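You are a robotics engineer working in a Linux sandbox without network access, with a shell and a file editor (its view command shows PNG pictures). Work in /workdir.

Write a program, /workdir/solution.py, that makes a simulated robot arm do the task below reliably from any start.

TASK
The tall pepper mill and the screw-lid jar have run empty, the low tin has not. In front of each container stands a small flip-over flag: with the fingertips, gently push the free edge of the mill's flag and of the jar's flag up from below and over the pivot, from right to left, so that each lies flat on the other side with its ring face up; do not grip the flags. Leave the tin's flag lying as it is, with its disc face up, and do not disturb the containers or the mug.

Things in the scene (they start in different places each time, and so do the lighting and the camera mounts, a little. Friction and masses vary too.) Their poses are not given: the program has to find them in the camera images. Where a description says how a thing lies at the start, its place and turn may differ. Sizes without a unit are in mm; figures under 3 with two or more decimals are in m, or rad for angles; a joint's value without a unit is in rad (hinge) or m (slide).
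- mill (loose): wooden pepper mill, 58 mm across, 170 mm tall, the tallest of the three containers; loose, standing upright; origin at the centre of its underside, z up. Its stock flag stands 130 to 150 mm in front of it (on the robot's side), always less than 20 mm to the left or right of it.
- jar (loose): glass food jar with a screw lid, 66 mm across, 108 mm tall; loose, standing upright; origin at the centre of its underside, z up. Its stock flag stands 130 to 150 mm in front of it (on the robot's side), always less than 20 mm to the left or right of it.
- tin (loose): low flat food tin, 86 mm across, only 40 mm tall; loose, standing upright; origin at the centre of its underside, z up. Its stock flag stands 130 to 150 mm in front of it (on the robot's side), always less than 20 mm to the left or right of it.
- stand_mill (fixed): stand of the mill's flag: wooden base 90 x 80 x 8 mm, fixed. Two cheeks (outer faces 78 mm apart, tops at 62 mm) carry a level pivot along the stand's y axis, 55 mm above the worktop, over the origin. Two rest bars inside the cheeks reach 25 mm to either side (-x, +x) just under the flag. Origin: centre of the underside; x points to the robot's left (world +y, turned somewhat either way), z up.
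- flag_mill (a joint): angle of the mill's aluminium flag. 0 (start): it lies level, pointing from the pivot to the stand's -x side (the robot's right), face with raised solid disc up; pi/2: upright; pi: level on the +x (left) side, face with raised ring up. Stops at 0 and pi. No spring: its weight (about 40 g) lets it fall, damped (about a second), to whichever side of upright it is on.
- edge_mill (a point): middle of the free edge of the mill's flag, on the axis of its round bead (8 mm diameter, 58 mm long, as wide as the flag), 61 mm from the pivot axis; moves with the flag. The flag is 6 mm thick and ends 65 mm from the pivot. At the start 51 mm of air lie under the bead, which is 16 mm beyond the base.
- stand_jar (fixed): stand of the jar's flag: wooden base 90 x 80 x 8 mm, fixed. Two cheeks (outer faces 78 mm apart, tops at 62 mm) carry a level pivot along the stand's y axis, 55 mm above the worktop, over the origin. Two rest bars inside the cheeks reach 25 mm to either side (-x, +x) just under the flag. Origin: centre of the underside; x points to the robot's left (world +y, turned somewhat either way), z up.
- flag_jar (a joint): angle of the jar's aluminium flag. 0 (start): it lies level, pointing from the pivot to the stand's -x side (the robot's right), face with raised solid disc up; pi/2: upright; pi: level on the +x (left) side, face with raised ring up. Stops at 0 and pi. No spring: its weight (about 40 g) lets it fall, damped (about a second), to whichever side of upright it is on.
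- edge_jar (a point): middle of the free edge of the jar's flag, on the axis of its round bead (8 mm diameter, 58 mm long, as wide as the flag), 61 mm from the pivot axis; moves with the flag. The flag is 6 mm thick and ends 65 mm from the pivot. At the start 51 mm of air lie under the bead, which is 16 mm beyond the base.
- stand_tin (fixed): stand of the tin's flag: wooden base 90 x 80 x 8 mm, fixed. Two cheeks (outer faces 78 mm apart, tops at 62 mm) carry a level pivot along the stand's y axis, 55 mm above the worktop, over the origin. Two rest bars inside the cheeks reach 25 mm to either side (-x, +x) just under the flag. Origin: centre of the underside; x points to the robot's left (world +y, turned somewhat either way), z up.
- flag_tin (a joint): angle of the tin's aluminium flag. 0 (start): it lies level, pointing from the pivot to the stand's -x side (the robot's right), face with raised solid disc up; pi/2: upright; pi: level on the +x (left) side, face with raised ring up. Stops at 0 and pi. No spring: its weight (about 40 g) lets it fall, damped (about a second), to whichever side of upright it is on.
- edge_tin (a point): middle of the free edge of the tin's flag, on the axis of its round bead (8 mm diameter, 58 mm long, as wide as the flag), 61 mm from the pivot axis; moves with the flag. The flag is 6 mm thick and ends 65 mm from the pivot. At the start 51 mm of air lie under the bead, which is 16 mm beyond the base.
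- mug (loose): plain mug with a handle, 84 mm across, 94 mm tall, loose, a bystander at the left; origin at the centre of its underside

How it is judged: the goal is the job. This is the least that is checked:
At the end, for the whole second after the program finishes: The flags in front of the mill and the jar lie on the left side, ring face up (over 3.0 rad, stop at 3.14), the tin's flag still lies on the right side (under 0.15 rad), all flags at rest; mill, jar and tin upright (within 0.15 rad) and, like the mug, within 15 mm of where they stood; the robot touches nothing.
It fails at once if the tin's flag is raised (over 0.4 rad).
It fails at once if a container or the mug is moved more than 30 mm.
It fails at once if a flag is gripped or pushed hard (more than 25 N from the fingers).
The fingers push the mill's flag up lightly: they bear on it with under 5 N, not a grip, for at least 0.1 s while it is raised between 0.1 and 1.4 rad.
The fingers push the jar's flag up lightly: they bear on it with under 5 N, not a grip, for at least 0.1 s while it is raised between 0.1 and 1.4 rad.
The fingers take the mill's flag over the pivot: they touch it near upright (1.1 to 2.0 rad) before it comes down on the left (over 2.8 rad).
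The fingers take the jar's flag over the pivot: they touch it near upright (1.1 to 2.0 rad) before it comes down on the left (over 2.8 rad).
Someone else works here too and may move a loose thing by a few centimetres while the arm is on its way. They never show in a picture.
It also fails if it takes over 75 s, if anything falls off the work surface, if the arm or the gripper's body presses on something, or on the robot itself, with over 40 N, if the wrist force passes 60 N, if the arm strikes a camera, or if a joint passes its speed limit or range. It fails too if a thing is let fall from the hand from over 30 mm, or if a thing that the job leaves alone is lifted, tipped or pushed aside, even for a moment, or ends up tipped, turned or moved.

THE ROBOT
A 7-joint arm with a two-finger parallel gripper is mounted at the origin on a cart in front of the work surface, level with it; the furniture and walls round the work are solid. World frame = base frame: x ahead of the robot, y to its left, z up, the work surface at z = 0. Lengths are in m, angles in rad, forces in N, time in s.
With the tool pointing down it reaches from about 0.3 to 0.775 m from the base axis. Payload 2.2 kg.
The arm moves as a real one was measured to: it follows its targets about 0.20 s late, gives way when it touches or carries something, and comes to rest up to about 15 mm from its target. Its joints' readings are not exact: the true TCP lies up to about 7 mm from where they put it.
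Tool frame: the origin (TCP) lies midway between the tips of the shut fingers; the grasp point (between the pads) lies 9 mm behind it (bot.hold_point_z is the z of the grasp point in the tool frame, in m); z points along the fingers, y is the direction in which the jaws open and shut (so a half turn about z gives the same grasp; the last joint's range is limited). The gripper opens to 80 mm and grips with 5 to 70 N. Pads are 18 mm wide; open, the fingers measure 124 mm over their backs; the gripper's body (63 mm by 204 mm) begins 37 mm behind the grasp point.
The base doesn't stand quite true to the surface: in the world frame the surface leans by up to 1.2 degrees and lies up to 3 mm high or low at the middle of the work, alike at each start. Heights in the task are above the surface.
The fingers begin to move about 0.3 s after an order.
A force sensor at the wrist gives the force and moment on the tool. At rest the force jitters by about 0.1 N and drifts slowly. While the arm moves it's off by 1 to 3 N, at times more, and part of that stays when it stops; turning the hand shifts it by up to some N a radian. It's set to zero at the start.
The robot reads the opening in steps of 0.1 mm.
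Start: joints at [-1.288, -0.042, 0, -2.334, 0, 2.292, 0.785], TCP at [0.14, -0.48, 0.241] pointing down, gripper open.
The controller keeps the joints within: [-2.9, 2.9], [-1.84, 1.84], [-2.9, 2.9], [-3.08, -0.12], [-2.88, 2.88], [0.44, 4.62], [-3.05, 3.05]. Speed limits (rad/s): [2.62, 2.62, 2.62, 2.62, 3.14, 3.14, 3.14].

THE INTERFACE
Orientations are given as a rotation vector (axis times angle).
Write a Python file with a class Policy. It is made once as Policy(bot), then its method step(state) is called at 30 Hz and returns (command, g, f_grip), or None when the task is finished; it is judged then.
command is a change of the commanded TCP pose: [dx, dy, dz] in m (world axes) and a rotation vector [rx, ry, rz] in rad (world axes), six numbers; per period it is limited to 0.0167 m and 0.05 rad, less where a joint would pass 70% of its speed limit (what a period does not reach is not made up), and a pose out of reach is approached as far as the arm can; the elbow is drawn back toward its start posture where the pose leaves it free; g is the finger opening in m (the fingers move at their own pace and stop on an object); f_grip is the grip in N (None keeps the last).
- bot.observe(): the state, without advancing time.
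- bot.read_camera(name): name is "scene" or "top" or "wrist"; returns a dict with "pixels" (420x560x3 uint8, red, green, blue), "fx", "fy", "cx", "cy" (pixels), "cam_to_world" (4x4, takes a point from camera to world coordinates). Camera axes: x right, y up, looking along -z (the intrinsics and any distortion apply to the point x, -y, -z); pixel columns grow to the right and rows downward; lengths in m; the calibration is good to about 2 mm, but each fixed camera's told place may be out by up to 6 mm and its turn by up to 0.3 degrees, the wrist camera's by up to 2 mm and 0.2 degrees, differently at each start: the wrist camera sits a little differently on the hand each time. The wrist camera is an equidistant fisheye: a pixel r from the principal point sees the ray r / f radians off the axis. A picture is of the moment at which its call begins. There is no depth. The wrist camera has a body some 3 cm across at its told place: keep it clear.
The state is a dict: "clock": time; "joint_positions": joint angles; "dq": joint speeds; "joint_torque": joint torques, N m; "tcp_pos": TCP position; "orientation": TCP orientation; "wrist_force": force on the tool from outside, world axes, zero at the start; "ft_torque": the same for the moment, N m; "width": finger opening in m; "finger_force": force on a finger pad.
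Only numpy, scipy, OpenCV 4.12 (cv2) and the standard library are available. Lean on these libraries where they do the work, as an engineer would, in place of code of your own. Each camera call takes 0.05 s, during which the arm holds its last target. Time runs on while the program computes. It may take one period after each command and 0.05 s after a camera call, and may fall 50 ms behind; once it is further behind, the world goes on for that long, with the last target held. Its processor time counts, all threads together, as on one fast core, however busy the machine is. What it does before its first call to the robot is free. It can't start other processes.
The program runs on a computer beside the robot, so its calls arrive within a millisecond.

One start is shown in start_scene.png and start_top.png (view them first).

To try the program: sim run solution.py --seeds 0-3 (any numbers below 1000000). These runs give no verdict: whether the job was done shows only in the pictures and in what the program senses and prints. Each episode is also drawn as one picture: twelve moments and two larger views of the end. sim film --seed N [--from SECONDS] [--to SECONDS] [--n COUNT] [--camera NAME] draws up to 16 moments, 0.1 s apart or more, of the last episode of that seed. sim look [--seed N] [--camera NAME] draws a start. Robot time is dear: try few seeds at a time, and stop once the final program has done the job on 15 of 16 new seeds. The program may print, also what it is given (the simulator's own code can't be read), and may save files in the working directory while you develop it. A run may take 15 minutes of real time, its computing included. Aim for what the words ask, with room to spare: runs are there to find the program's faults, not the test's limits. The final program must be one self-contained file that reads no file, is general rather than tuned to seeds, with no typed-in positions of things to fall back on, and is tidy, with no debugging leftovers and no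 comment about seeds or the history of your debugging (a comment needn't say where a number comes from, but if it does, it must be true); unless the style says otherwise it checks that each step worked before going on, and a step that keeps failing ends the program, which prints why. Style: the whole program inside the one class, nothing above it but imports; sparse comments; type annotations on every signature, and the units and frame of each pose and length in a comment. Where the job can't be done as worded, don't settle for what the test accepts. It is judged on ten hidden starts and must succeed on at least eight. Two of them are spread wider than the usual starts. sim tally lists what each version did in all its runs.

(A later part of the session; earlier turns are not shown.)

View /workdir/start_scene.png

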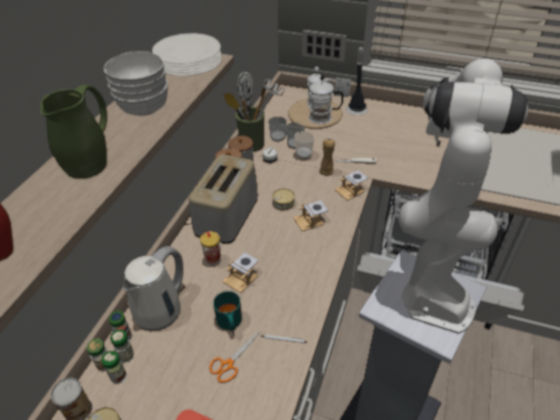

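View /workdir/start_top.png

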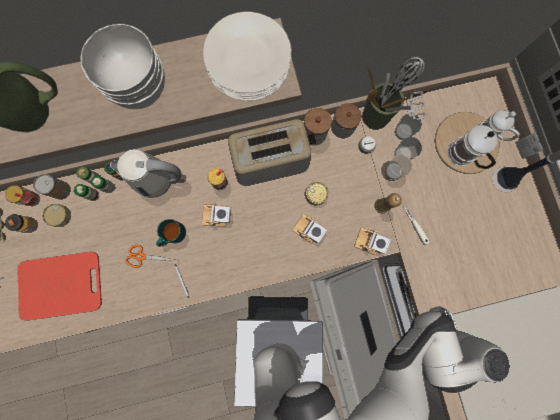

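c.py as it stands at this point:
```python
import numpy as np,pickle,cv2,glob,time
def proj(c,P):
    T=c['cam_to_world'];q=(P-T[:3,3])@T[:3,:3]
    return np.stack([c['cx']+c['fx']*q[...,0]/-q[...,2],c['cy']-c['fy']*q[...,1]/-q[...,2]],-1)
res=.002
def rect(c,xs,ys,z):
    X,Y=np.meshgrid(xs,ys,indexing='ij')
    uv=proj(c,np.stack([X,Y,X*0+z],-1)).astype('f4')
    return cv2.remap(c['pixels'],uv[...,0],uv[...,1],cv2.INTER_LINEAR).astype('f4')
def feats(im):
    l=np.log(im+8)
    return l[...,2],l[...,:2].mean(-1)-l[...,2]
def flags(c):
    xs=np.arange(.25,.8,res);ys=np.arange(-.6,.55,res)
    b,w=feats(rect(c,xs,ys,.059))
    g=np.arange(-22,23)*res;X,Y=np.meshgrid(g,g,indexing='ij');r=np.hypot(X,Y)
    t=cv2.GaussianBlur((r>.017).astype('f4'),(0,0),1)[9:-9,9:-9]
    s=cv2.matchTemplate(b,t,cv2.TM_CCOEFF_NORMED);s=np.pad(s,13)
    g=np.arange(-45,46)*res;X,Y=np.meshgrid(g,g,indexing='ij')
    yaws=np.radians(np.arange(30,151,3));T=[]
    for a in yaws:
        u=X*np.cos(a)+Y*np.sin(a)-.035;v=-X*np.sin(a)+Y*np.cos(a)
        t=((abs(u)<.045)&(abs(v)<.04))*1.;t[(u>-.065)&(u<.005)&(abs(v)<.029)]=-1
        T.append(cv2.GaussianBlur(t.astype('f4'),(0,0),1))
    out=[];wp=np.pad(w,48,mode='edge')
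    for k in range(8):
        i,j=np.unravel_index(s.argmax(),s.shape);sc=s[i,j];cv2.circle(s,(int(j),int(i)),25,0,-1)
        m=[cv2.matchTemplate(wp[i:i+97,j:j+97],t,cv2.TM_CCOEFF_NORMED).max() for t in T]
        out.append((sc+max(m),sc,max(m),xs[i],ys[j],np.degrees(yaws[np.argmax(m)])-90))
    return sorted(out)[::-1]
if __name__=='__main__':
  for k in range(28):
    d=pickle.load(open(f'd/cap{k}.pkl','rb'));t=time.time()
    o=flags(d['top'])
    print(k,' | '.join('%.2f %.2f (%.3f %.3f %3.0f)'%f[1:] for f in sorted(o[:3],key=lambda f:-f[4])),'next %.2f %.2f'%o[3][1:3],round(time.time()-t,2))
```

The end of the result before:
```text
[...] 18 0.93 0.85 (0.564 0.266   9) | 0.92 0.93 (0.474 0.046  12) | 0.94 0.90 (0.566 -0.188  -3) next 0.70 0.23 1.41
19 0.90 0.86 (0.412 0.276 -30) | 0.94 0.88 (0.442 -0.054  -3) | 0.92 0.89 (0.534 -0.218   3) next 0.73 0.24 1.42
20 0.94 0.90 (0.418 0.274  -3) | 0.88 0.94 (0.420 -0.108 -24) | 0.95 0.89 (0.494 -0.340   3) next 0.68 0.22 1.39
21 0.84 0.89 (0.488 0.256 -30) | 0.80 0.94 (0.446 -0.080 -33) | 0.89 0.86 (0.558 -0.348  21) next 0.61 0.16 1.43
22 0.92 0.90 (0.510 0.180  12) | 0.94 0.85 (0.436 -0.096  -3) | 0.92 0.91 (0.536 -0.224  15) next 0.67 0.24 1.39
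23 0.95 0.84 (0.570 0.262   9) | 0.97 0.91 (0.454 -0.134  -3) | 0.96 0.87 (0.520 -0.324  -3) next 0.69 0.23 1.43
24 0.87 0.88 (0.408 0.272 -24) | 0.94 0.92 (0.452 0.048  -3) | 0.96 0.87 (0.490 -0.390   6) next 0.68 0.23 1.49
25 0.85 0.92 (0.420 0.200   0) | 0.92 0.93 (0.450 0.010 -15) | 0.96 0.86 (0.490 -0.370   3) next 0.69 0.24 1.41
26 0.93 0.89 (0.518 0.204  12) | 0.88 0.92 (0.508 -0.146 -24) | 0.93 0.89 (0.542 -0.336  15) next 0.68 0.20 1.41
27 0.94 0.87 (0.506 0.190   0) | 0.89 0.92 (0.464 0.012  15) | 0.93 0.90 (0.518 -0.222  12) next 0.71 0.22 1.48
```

```bash
cd /workdir; cat > v2.py <<'E'
from c import *
ims=[]
for k in (9,11,12,14,16,17,22,27):
    d=pickle.load(open(f'd/cap{k}.pkl','rb'))
    ims.append(rect(d['top'],np.arange(.85,.25,-.0015),np.arange(.6,-.55,-.0015),.058)[...,::-1])
cv2.imwrite('d/top.png',np.vstack([np.hstack(ims[i:i+2]) for i in range(0,8,2)]))
ims=[]
for k in (1,2,4,5):
    d=pickle.load(open(f'd/cap{k}.pkl','rb'))
    for n in('top','scene'):
        b,w=feats(rect(d[n],np.arange(.9,.3,-.0015),np.arange(.6,-.55,-.0015),.058))
        ims.append(np.clip((w-np.median(w))*300+80,0,255))
cv2.imwrite('d/scene.png',np.vstack([np.hstack(ims[i:i+2]) for i in range(0,8,2)]))
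E
python3 v2.py
```

View /workdir/d/top.png

View /workdir/d/scene.png

```text
[ WARN:0@0.477] global loadsave.cpp:1063 imwrite_ Unsupported depth image for selected encoder is fallbacked to CV_8U.
```

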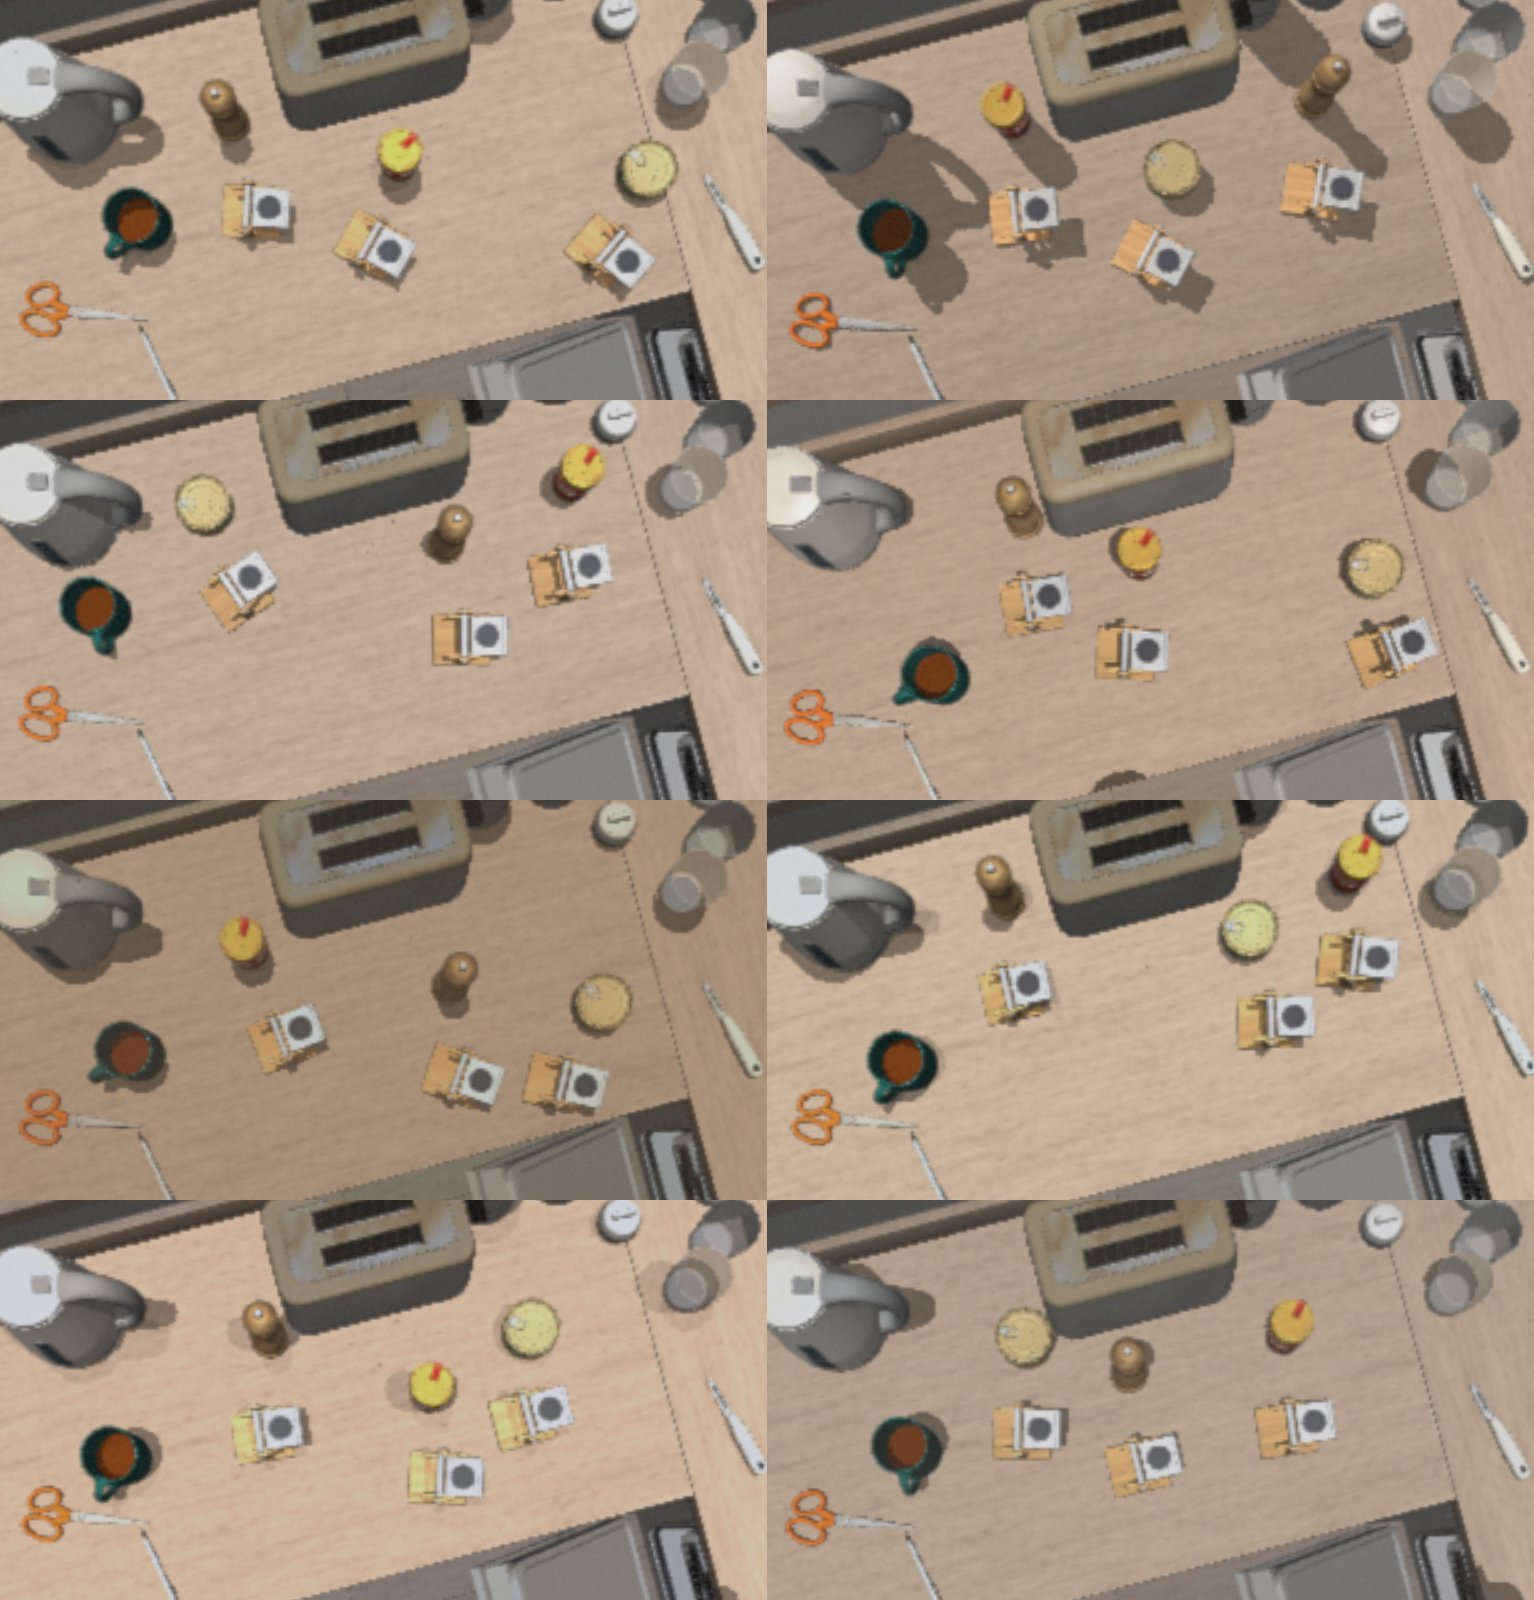

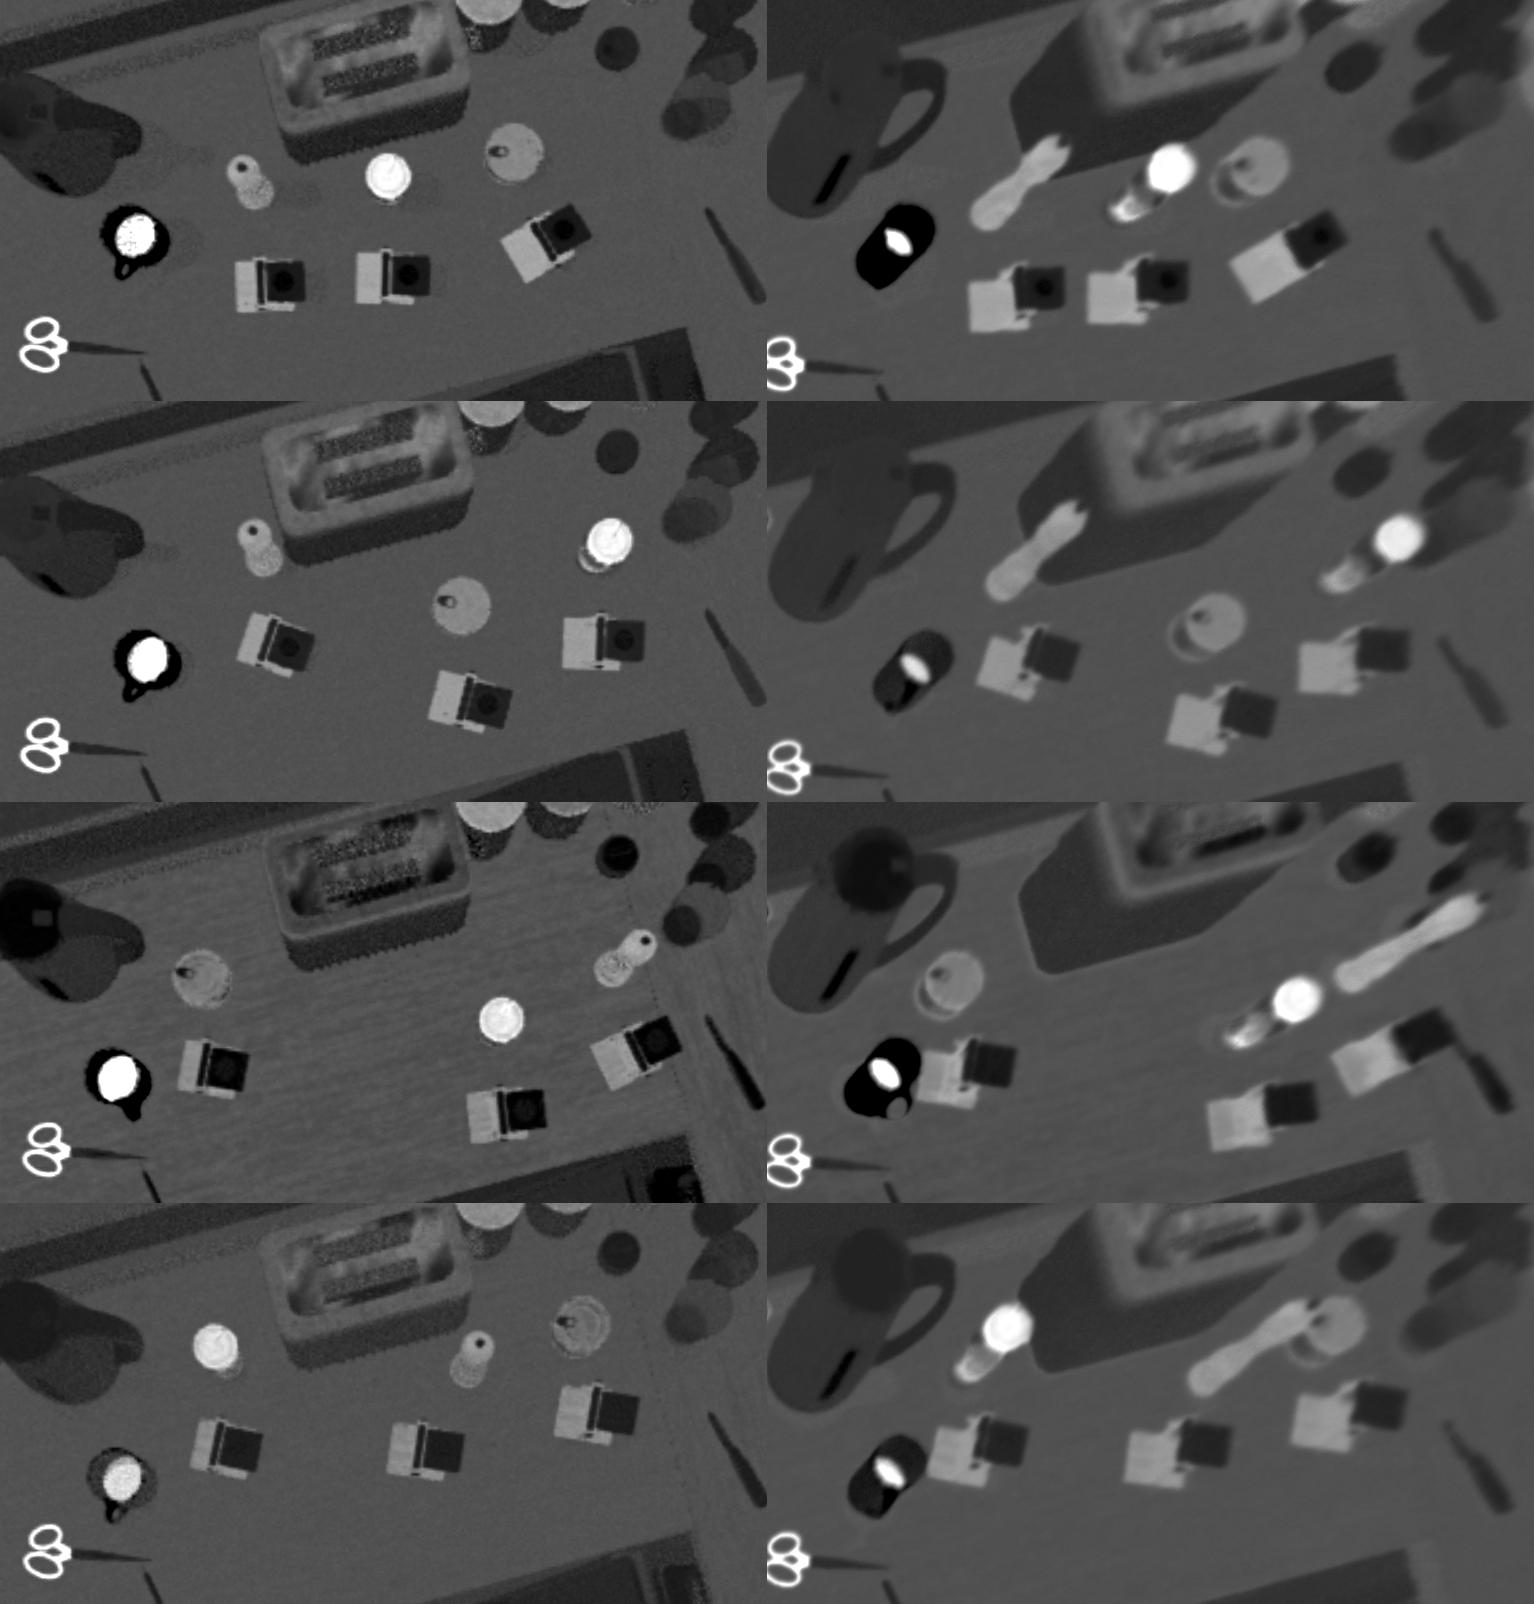

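```bash
cd /workdir; cat > probe.py <<'E'
import numpy as np, pickle, os, cv2
from scipy.spatial.transform import Rotation as Rot
exec(open('/workdir/c.py').read().split("if __name__")[0])
class Policy:
    def __init__(s,bot):
        s.bot=bot; s.gen=None; s.log=[]; s.pics=[]
    def step(s,st):
        s.st=st
        if s.gen is None: s.gen=s.run()
        return next(s.gen,None)
    def R(s,e): return Rot.from_euler('ZYX',[e[0],-e[1],np.pi-e[2]])
    def go(s,p,e,T,wait=.8):
        a=s.ref.copy();b=np.r_[p,e];n=int(T*30)
        for i in range(1,n+int(wait*30)+1):
            u=min(i/n,1);u=u*u*(3-2*u);s.ref=a+(b-a)*u
            R=s.R(s.ref[3:]);d=np.r_[s.ref[:3]-s.cp,(R*s.cR.inv()).as_rotvec()];s.cp=s.ref[:3].copy();s.cR=R
            st=s.st
            s.log.append(np.r_[st['clock'],s.ref,st['tcp_pos'],(Rot.from_rotvec(st['orientation'])*R.inv()).as_rotvec(),st['wrist_force'],st['joint_positions']])
            yield d,0.,10.
    def snap(s,f):
        d={n:s.bot.read_camera(n) for n in ("wrist","top","scene")};d['st']=s.st;d['f']=f;s.pics.append(d)
    def run(s):
        F=sorted(flags(s.bot.read_camera('top'))[:3],key=lambda f:f[4])
        s.cp=s.st['tcp_pos'].copy();s.cR=Rot.from_rotvec(s.st['orientation']);M=s.cR.as_matrix()
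        s.ref=np.r_[s.cp,np.arctan2(M[1,0],M[0,0]),0,0]
        for k,f in enumerate(F):
            a=np.radians(f[5]+90);ex=np.array([np.cos(a),np.sin(a),0]);p=np.array([f[3],f[4],0])
            yield from s.go(p+[0,0,.22],[a,0,0],4.5 if k==0 else 2)
            s.snap(f)
            if k!=1:
                yield from s.go(p-.06*ex+[0,0,.15],[a,.75,.3],2.5)
                s.snap(f)
                yield from s.go(p+[0,0,.22],[a,0,0],2,0)
        k=len([f for f in os.listdir('d') if f.startswith('pr')])
        pickle.dump((s.pics,np.array(s.log)),open(f'd/pr{k}.pkl','wb'))
E
sim run probe.py --seeds 3; cat > v3.py <<'E'
import pickle,cv2,numpy as np
np.set_printoptions(precision=3,suppress=True,linewidth=200)
P,L=pickle.load(open('d/pr0.pkl','rb'))
I=[p['wrist']['pixels'][...,::-1] for p in P]+[P[1]['scene']['pixels'][...,::-1]]
cv2.imwrite('d/w.png',np.vstack([np.hstack(I[:3]),np.hstack(I[3:6])]))
for i in range(6,len(L),12): print('%.1f'%L[i,0],L[i,1:4],np.round((L[i,7:10]-L[i,1:4])*1e3,1),L[i,10:13],np.round(L[i,13:16],1),np.round(L[i,16:],2))
E
python3 v3.py; ls pics
```

View /workdir/d/w.png

```text
seed 3: ran (24.46 s, 0.86 s of it while the program computed)
  peaks (forces smoothed over 0.04 s; joint_speed as a share of its limit): {'wrist_N': 0.59, 'joint_speed': 0.51}
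seed 3 drawn, picture: /workdir/pics/film_29_3.png
1 run
1.1 [ 0.143 -0.478  0.24 ] [-3.3 -2.1  0.2] [ 0.001  0.    -0.023] [-0.1 -0.  -0. ] [-1.29 -0.04  0.   -2.33  0.    2.29  0.79]
1.5 [ 0.162 -0.465  0.24 ] [-13.  -10.3  -0.3] [ 0.004  0.002 -0.107] [-0.9 -1.1 -1.2] [-1.28 -0.04  0.01 -2.34 -0.    2.29  0.75]
1.9 [ 0.196 -0.444  0.238] [-18.7 -16.9  -3.2] [ 0.013  0.008 -0.163] [-0.3 -1.1 -1.3] [-1.24 -0.04  0.04 -2.35  0.    2.29  0.63]
2.3 [ 0.241 -0.415  0.236] [-23.8 -20.   -2.4] [ 0.016  0.015 -0.203] [ 0.6 -0.2 -0.9] [-1.18 -0.06  0.07 -2.37 -0.    2.29  0.45]
2.7 [ 0.293 -0.381  0.233] [-27.4 -21.5  -1.7] [ 0.011  0.019 -0.229] [-0.9 -0.1 -1.4] [-1.1  -0.06  0.11 -2.38 -0.    2.3   0.22]
3.1 [ 0.349 -0.346  0.23 ] [-31.5 -19.2   1.1] [ 0.003  0.018 -0.241] [-4.4  1.2 -1.4] [-1.   -0.06  0.15 -2.39 -0.    2.31 -0.03]
3.5 [ 0.405 -0.31   0.228] [-36.4 -14.1   2.2] [-0.002  0.013 -0.242] [-3.2  0.4  0.9] [-0.9  -0.05  0.19 -2.37 -0.    2.31 -0.29]
3.9 [ 0.458 -0.276  0.225] [-34.3 -12.1   2.4] [ 0.005  0.002 -0.231] [-2.1  0.7  0.3] [-0.82  0.02  0.22 -2.3  -0.    2.31 -0.56]
4.3 [ 0.504 -0.247  0.223] [-29.4 -10.2   1.6] [ 0.005 -0.009 -0.202] [-2.  -2.1 -0.3] [-0.74  0.09  0.24 -2.22 -0.02  2.31 -0.8 ]
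4.7 [ 0.539 -0.224  0.221] [-22.7  -7.2   0.4] [ 0.005 -0.015 -0.157] [-1.7 -1.3 -0.5] [-0.67  0.17  0.25 -2.13 -0.04  2.31 -1.  ]
5.1 [ 0.56  -0.211  0.22 ] [-14.1  -2.2  -0.3] [ 0.007 -0.014 -0.097] [-2.  -3.5 -0.9] [-0.62  0.23  0.25 -2.06 -0.06  2.28 -1.15]
5.5 [ 0.564 -0.208  0.22 ] [-3.8  3.7 -1.4] [ 0.01  -0.014 -0.03 ] [-2.4 -2.5 -1.2] [-0.58  0.26  0.24 -2.01 -0.06  2.27 -1.22]
5.9 [ 0.564 -0.208  0.22 ] [-2.8  1.9 -1.9] [ 0.003 -0.011 -0.019] [-2.7 -2.3 -0.8] [-0.55  0.26  0.21 -2.01 -0.06  2.27 -1.24]
6.5 [ 0.564 -0.208  0.219] [-2.9  1.5 -1.7] [-0.011 -0.006 -0.016] [-2.3 -2.2 -0.3] [-0.52  0.26  0.18 -2.01 -0.06  2.27 -1.24]
6.9 [ 0.565 -0.215  0.212] [-4.6  5.2  3.8] [-0.071  0.009 -0.012] [-2.7 -1.7 -1. ] [-0.52  0.27  0.16 -2.   -0.02  2.27 -1.28]
7.3 [ 0.567 -0.227  0.198] [-6.2  9.2  7. ] [-0.11   0.023 -0.008] [-2.5 -2.3 -1. ] [-0.55  0.3   0.15 -1.98  0.12  2.25 -1.4 ]
7.7 [ 0.569 -0.241  0.182] [-9.1  7.8  7.8] [-0.128  0.035 -0.001] [-3.3 -2.9 -1. ] [-0.62  0.37  0.16 -1.92  0.3   2.19 -1.56]
8.1 [ 0.571 -0.254  0.166] [-9.8  7.6  6.7] [-0.122  0.038  0.006] [-2.2 -2.7 -1.1] [-0.71  0.47  0.19 -1.84  0.45  2.09 -1.67]
8.5 [ 0.573 -0.264  0.154] [-9.   5.5  3.2] [-0.094  0.034  0.007] [-2.5 -2.  -1.1] [-0.79  0.56  0.22 -1.75  0.54  2.   -1.73]
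8.9 [ 0.573 -0.267  0.15 ] [-6.9  1.2 -2.4] [-0.043  0.027 -0.003] [-2.6 -2.1 -1.9] [-0.84  0.63  0.25 -1.69  0.59  1.94 -1.75]
9.3 [ 0.573 -0.267  0.15 ] [-4.1  0.4 -3.4] [-0.025  0.02  -0.005] [-2.9 -1.9 -1.3] [-0.86  0.65  0.27 -1.67  0.59  1.93 -1.75]
9.7 [ 0.573 -0.267  0.15 ] [-3.4  0.9 -2.3] [-0.02   0.015 -0.006] [-2.6 -1.9 -1.3] [-0.87  0.65  0.28 -1.67  0.59  1.93 -1.75]
10.2 [ 0.572 -0.26   0.158] [-0.9 -3.8 -9.7] [ 0.075 -0.001 -0.025] [-2.6 -2.  -1.7] [-0.87  0.65  0.29 -1.67  0.59  1.93 -1.75]
10.6 [ 0.57  -0.245  0.176] [  8.3 -12.7 -16.6] [ 0.152 -0.033 -0.016] [-2.5 -3.6 -2.1] [-0.83  0.6   0.29 -1.7   0.5   2.   -1.73]
11.0 [ 0.567 -0.227  0.197] [ 11.9  -9.8 -16.2] [ 0.163 -0.032 -0.001] [-1.4 -2.1 -1.4] [-0.73  0.47  0.26 -1.8   0.35  2.12 -1.62]
11.4 [ 0.565 -0.213  0.214] [  9.7  -6.1 -12.8] [ 0.127 -0.016  0.009] [-2.2 -1.7 -1.1] [-0.61  0.36  0.21 -1.9   0.15  2.2  -1.45]
11.8 [ 0.564 -0.208  0.22 ] [ 6.3  0.1 -5.7] [0.052 0.004 0.01 ] [-3.3 -2.  -1.4] [-0.51  0.3   0.16 -1.94 -0.    2.22 -1.31]
12.2 [ 0.558 -0.188  0.22 ] [  9.  -14.9  -4.6] [ 0.028  0.011 -0.035] [-2.9 -3.1  0.1] [-0.48  0.29  0.14 -1.96 -0.02  2.23 -1.29]
12.6 [ 0.546 -0.144  0.22 ] [ 14.6 -25.6  -5.5] [ 0.023  0.017 -0.084] [-2.2 -3.1 -1.2] [-0.43  0.24  0.14 -2.03 -0.02  2.25 -1.3 ]
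13.0 [ 0.532 -0.094  0.22 ] [ 15.3 -27.4  -5. ] [ 0.015  0.021 -0.09 ] [-1.7 -2.1 -0.4] [-0.37  0.18  0.16 -2.13 -0.02  2.28 -1.34]
13.4 [ 0.52  -0.053  0.22 ] [ 12.  -20.3  -4.6] [ 0.007  0.023 -0.07 ] [-2.2 -3.3  0.2] [-0.31  0.11  0.18 -2.21 -0.02  2.3  -1.38]
13.8 [ 0.516 -0.038  0.22 ] [ 5.7 -5.2 -4. ] [-0.     0.022 -0.029] [-2.6 -3.4 -0.1] [-0.26  0.07  0.18 -2.26 -0.02  2.31 -1.4 ]
14.2 [ 0.516 -0.038  0.22 ] [ 3.3 -0.7 -3.8] [-0.002  0.021 -0.015] [-2.1 -2.8 -0.5] [-0.24  0.07  0.17 -2.27 -0.02  2.31 -1.41]
14.6 [ 0.516 -0.038  0.22 ] [ 3.3 -1.4 -3.9] [-0.004  0.022 -0.014] [-2.  -2.8 -0.7] [-0.23  0.07  0.15 -2.27 -0.02  2.31 -1.41]
15.2 [ 0.511 -0.014  0.22 ] [  7.  -20.2  -4.3] [-0.004  0.023  0.066] [-1.2 -3.1  0.7] [-0.2   0.06  0.14 -2.27 -0.02  2.31 -1.4 ]
15.6 [0.502 0.036 0.22 ] [ 10.6 -33.   -4.5] [-0.005  0.023  0.121] [-1.3 -3.5 -0.8] [-0.13  0.04  0.14 -2.3  -0.02  2.32 -1.21]
16.0 [0.49  0.094 0.22 ] [ 10.8 -33.4  -3.9] [-0.007  0.021  0.133] [-1.6 -3.2 -0.7] [-0.05  0.02  0.17 -2.32 -0.01  2.32 -0.91]
16.4 [0.481 0.141 0.22 ] [  8.3 -25.   -3.5] [-0.01   0.019  0.106] [-2.9 -3.4 -0.4] [ 0.03  0.02  0.2  -2.33 -0.01  2.33 -0.6 ]
16.8 [0.478 0.158 0.22 ] [ 2.5 -7.6 -3.4] [-0.011  0.016  0.041] [-2.3 -2.3 -0.5] [ 0.09  0.02  0.21 -2.33 -0.01  2.33 -0.41]
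17.2 [0.478 0.158 0.22 ] [ 1.  -2.7 -3.4] [-0.011  0.016  0.017] [-2.2 -1.7 -0.6] [ 0.12  0.02  0.2  -2.33 -0.01  2.33 -0.37]
17.6 [0.478 0.158 0.22 ] [ 1.2 -3.1 -3.4] [-0.012  0.016  0.016] [-2.6 -1.8 -0.4] [ 0.14  0.02  0.18 -2.33 -0.01  2.33 -0.37]
18.1 [0.478 0.153 0.214] [3.9 1.8 1.7] [-0.055  0.034  0.003] [-3.  -2.6 -0.6] [ 0.16  0.02  0.15 -2.34  0.    2.35 -0.37]
18.5 [0.476 0.143 0.202] [6.5 6.7 2.7] [-0.087  0.06  -0.005] [-1.1 -2.1  0.5] [ 0.16  0.01  0.12 -2.4   0.13  2.47 -0.48]
18.9 [0.475 0.129 0.186] [5.9 8.5 4.3] [-0.093  0.073  0.004] [-1.5 -1.4 -0.7] [ 0.17  0.    0.08 -2.49  0.45  2.62 -0.78]
19.3 [0.473 0.115 0.169] [1.8 7.9 7.8] [-0.079  0.067  0.013] [-2.1 -2.5 -1.7] [ 0.19  0.    0.04 -2.54  0.94  2.68 -1.24]
19.7 [0.472 0.104 0.156] [-0.6  5.9  6.4] [-0.078  0.044  0.008] [-2.5 -1.9 -1.3] [ 0.18  0.03 -0.   -2.56  1.35  2.65 -1.62]
20.1 [0.472 0.098 0.15 ] [-0.2  1.4  2. ] [-0.04   0.027  0.003] [-2.5 -2.5 -2.5] [ 0.14  0.06 -0.02 -2.56  1.54  2.56 -1.83]
20.5 [0.472 0.098 0.15 ] [ 0.  -0.8 -0.6] [-0.016  0.016 -0.002] [-2.9 -1.3 -1.3] [ 0.12  0.07 -0.02 -2.56  1.58  2.54 -1.87]
20.9 [0.472 0.098 0.15 ] [ 0.1 -1.2 -0.6] [-0.015  0.016 -0.003] [-2.4 -1.4 -1.5] [ 0.12  0.07 -0.02 -2.56  1.58  2.53 -1.87]
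21.5 [0.472 0.103 0.155] [-0.5 -4.8 -5.7] [ 0.039 -0.007 -0.015] [-2.4 -1.4 -0.9] [ 0.12  0.07 -0.02 -2.56  1.58  2.53 -1.87]
21.9 [0.474 0.117 0.171] [ -2.6 -12.4 -18.4] [ 0.11  -0.038 -0.012] [-1.5 -2.  -1.5] [ 0.13  0.05  0.02 -2.55  1.41  2.61 -1.72]
22.3 [0.475 0.134 0.192] [ -1.8 -11.4 -17.7] [ 0.125 -0.042  0.002] [-3.3 -1.  -0.1] [ 0.17  0.01  0.05 -2.54  0.89  2.68 -1.22]
22.7 [0.477 0.15  0.21 ] [ -1.5  -8.5 -15. ] [ 0.103 -0.053  0.008] [-2.2 -1.6  0.5] [ 0.19 -0.02  0.08 -2.49  0.33  2.6  -0.7 ]
23.1 [0.478 0.158 0.22 ] [-3.7 -4.9 -5.7] [ 0.055 -0.028  0.009] [-2.7 -1.2 -0.6] [ 0.21 -0.02  0.09 -2.4   0.07  2.42 -0.44]
film_29_3.png
```

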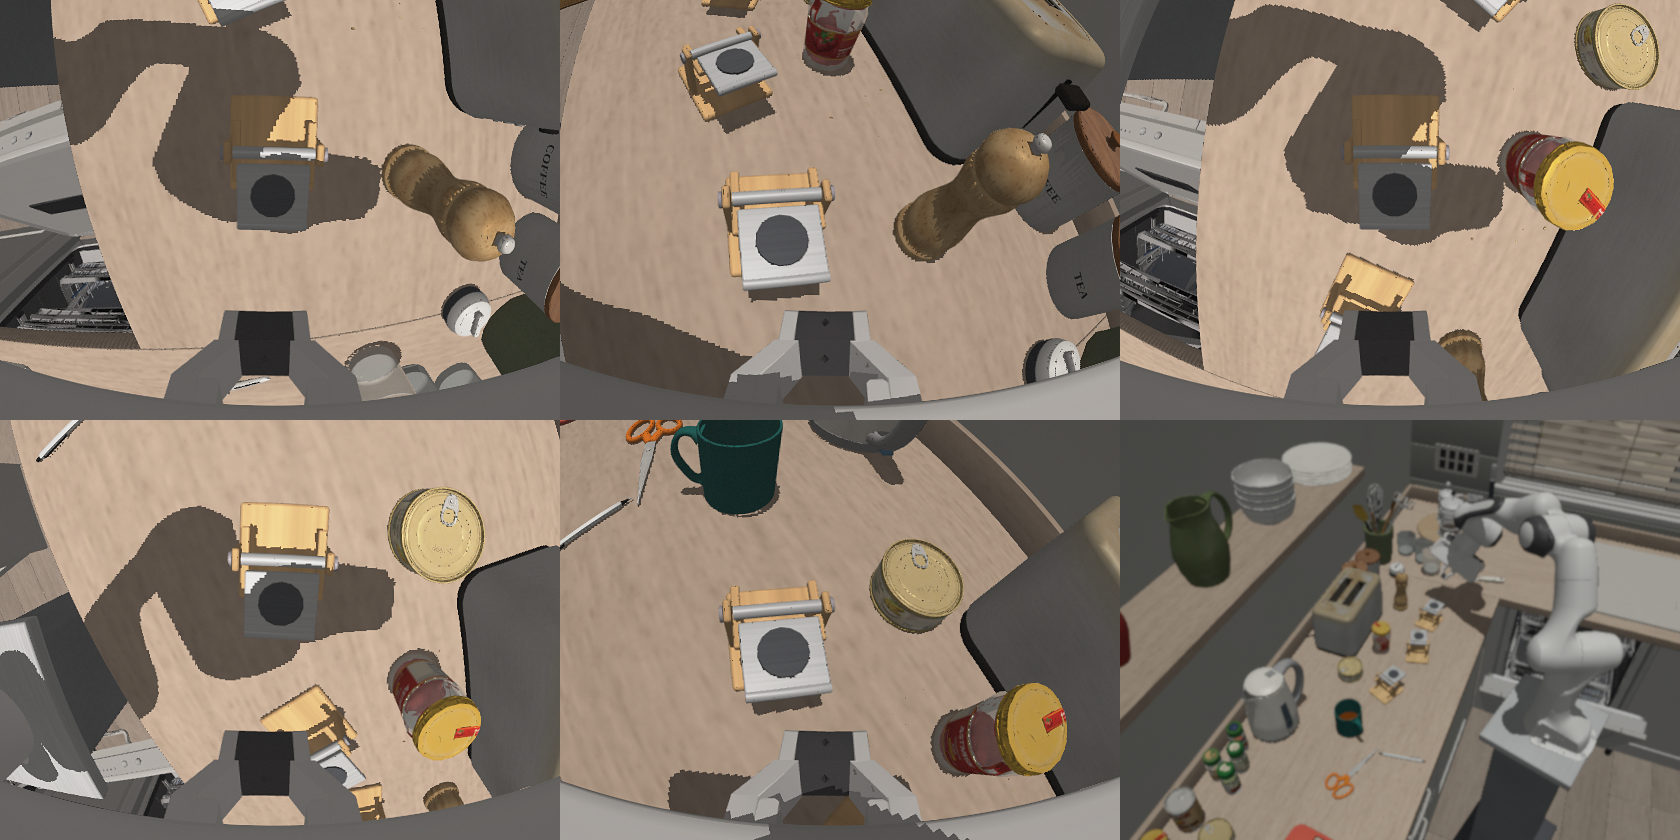

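```bash
cd /workdir; cat > v4.py <<'E'
import pickle,cv2,numpy as np
from scipy.spatial.transform import Rotation as Rot
np.set_printoptions(precision=4,suppress=True,linewidth=200)
P,L=pickle.load(open('d/pr0.pkl','rb'))
def projw(c,P):
    T=c['cam_to_world'];q=(P-T[:3,3])@T[:3,:3];r=np.hypot(q[...,0],q[...,1]);k=np.arctan2(r,-q[...,2])/r
    return np.stack([c['cx']+c['fx']*q[...,0]*k,c['cy']-c['fy']*q[...,1]*k],-1)
A=[];B=[]
for p in P[:4]:
    f=p['f'];a=np.radians(f[5]+90);ex=np.array([np.cos(a),np.sin(a),0]);ey=np.array([-np.sin(a),np.cos(a),0])
    U,V=np.meshgrid(np.arange(.1,-.05,-.00025),np.arange(.06,-.06,-.00025),indexing='ij')
    uv=projw(p['wrist'],np.array([f[3],f[4],.058])+U[...,None]*ex+V[...,None]*ey).astype('f4')
    im=cv2.remap(p['wrist']['pixels'],uv[...,0],uv[...,1],cv2.INTER_LINEAR)
    l=np.log(im+4.);w=l[...,:2].mean(-1)-l[...,2]
    A.append(im[...,::-1]);B.append(np.repeat(np.clip(w*300+60,0,255).astype('u1')[...,None],3,2))
    R=Rot.from_rotvec(p['st']['orientation']).as_matrix();T=p['wrist']['cam_to_world']
    print(R.T@(T[:3,3]-p['st']['tcp_pos']),R.T@-T[:3,2])
cv2.imwrite('d/w.png',np.vstack([np.hstack(A),np.hstack(B)]))
def fk(q):
    T=np.eye(4);o=[]
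    for a,d,al,t in zip([0,0,0,.0825,-.0825,0,.088],[.333,0,.316,0,.384,0,0],np.array([0,-1,1,1,-1,1,1])*np.pi/2,q):
        c,s,ca,sa=np.cos(t),np.sin(t),np.cos(al),np.sin(al)
        T=T@np.array([[c,-s,0,a],[s*ca,c*ca,-sa,-d*sa],[s*sa,c*sa,ca,d*ca],[0,0,0,1]]);o.append(T)
    return o
for p in P:
    T=fk(p['st']['joint_positions'])[-1];print(T[:3,:3].T@(p['st']['tcp_pos']-T[:3,3]))
E
python3 v4.py
```

View /workdir/d/w.png

View /workdir/pics/film_29_3.png

```text
[ 0.0826  0.0028 -0.093 ] [-0.371  -0.0004  0.9286]
[ 0.0826  0.0028 -0.093 ] [-0.371  -0.0004  0.9286]
[ 0.0826  0.0028 -0.093 ] [-0.371  -0.0004  0.9286]
[ 0.0826  0.0028 -0.093 ] [-0.371  -0.0004  0.9286]
[ 0.     -0.      0.2192]
[0.     0.     0.2192]
[ 0.     -0.      0.2192]
[ 0.     -0.      0.2192]
[ 0.     -0.      0.2192]
```

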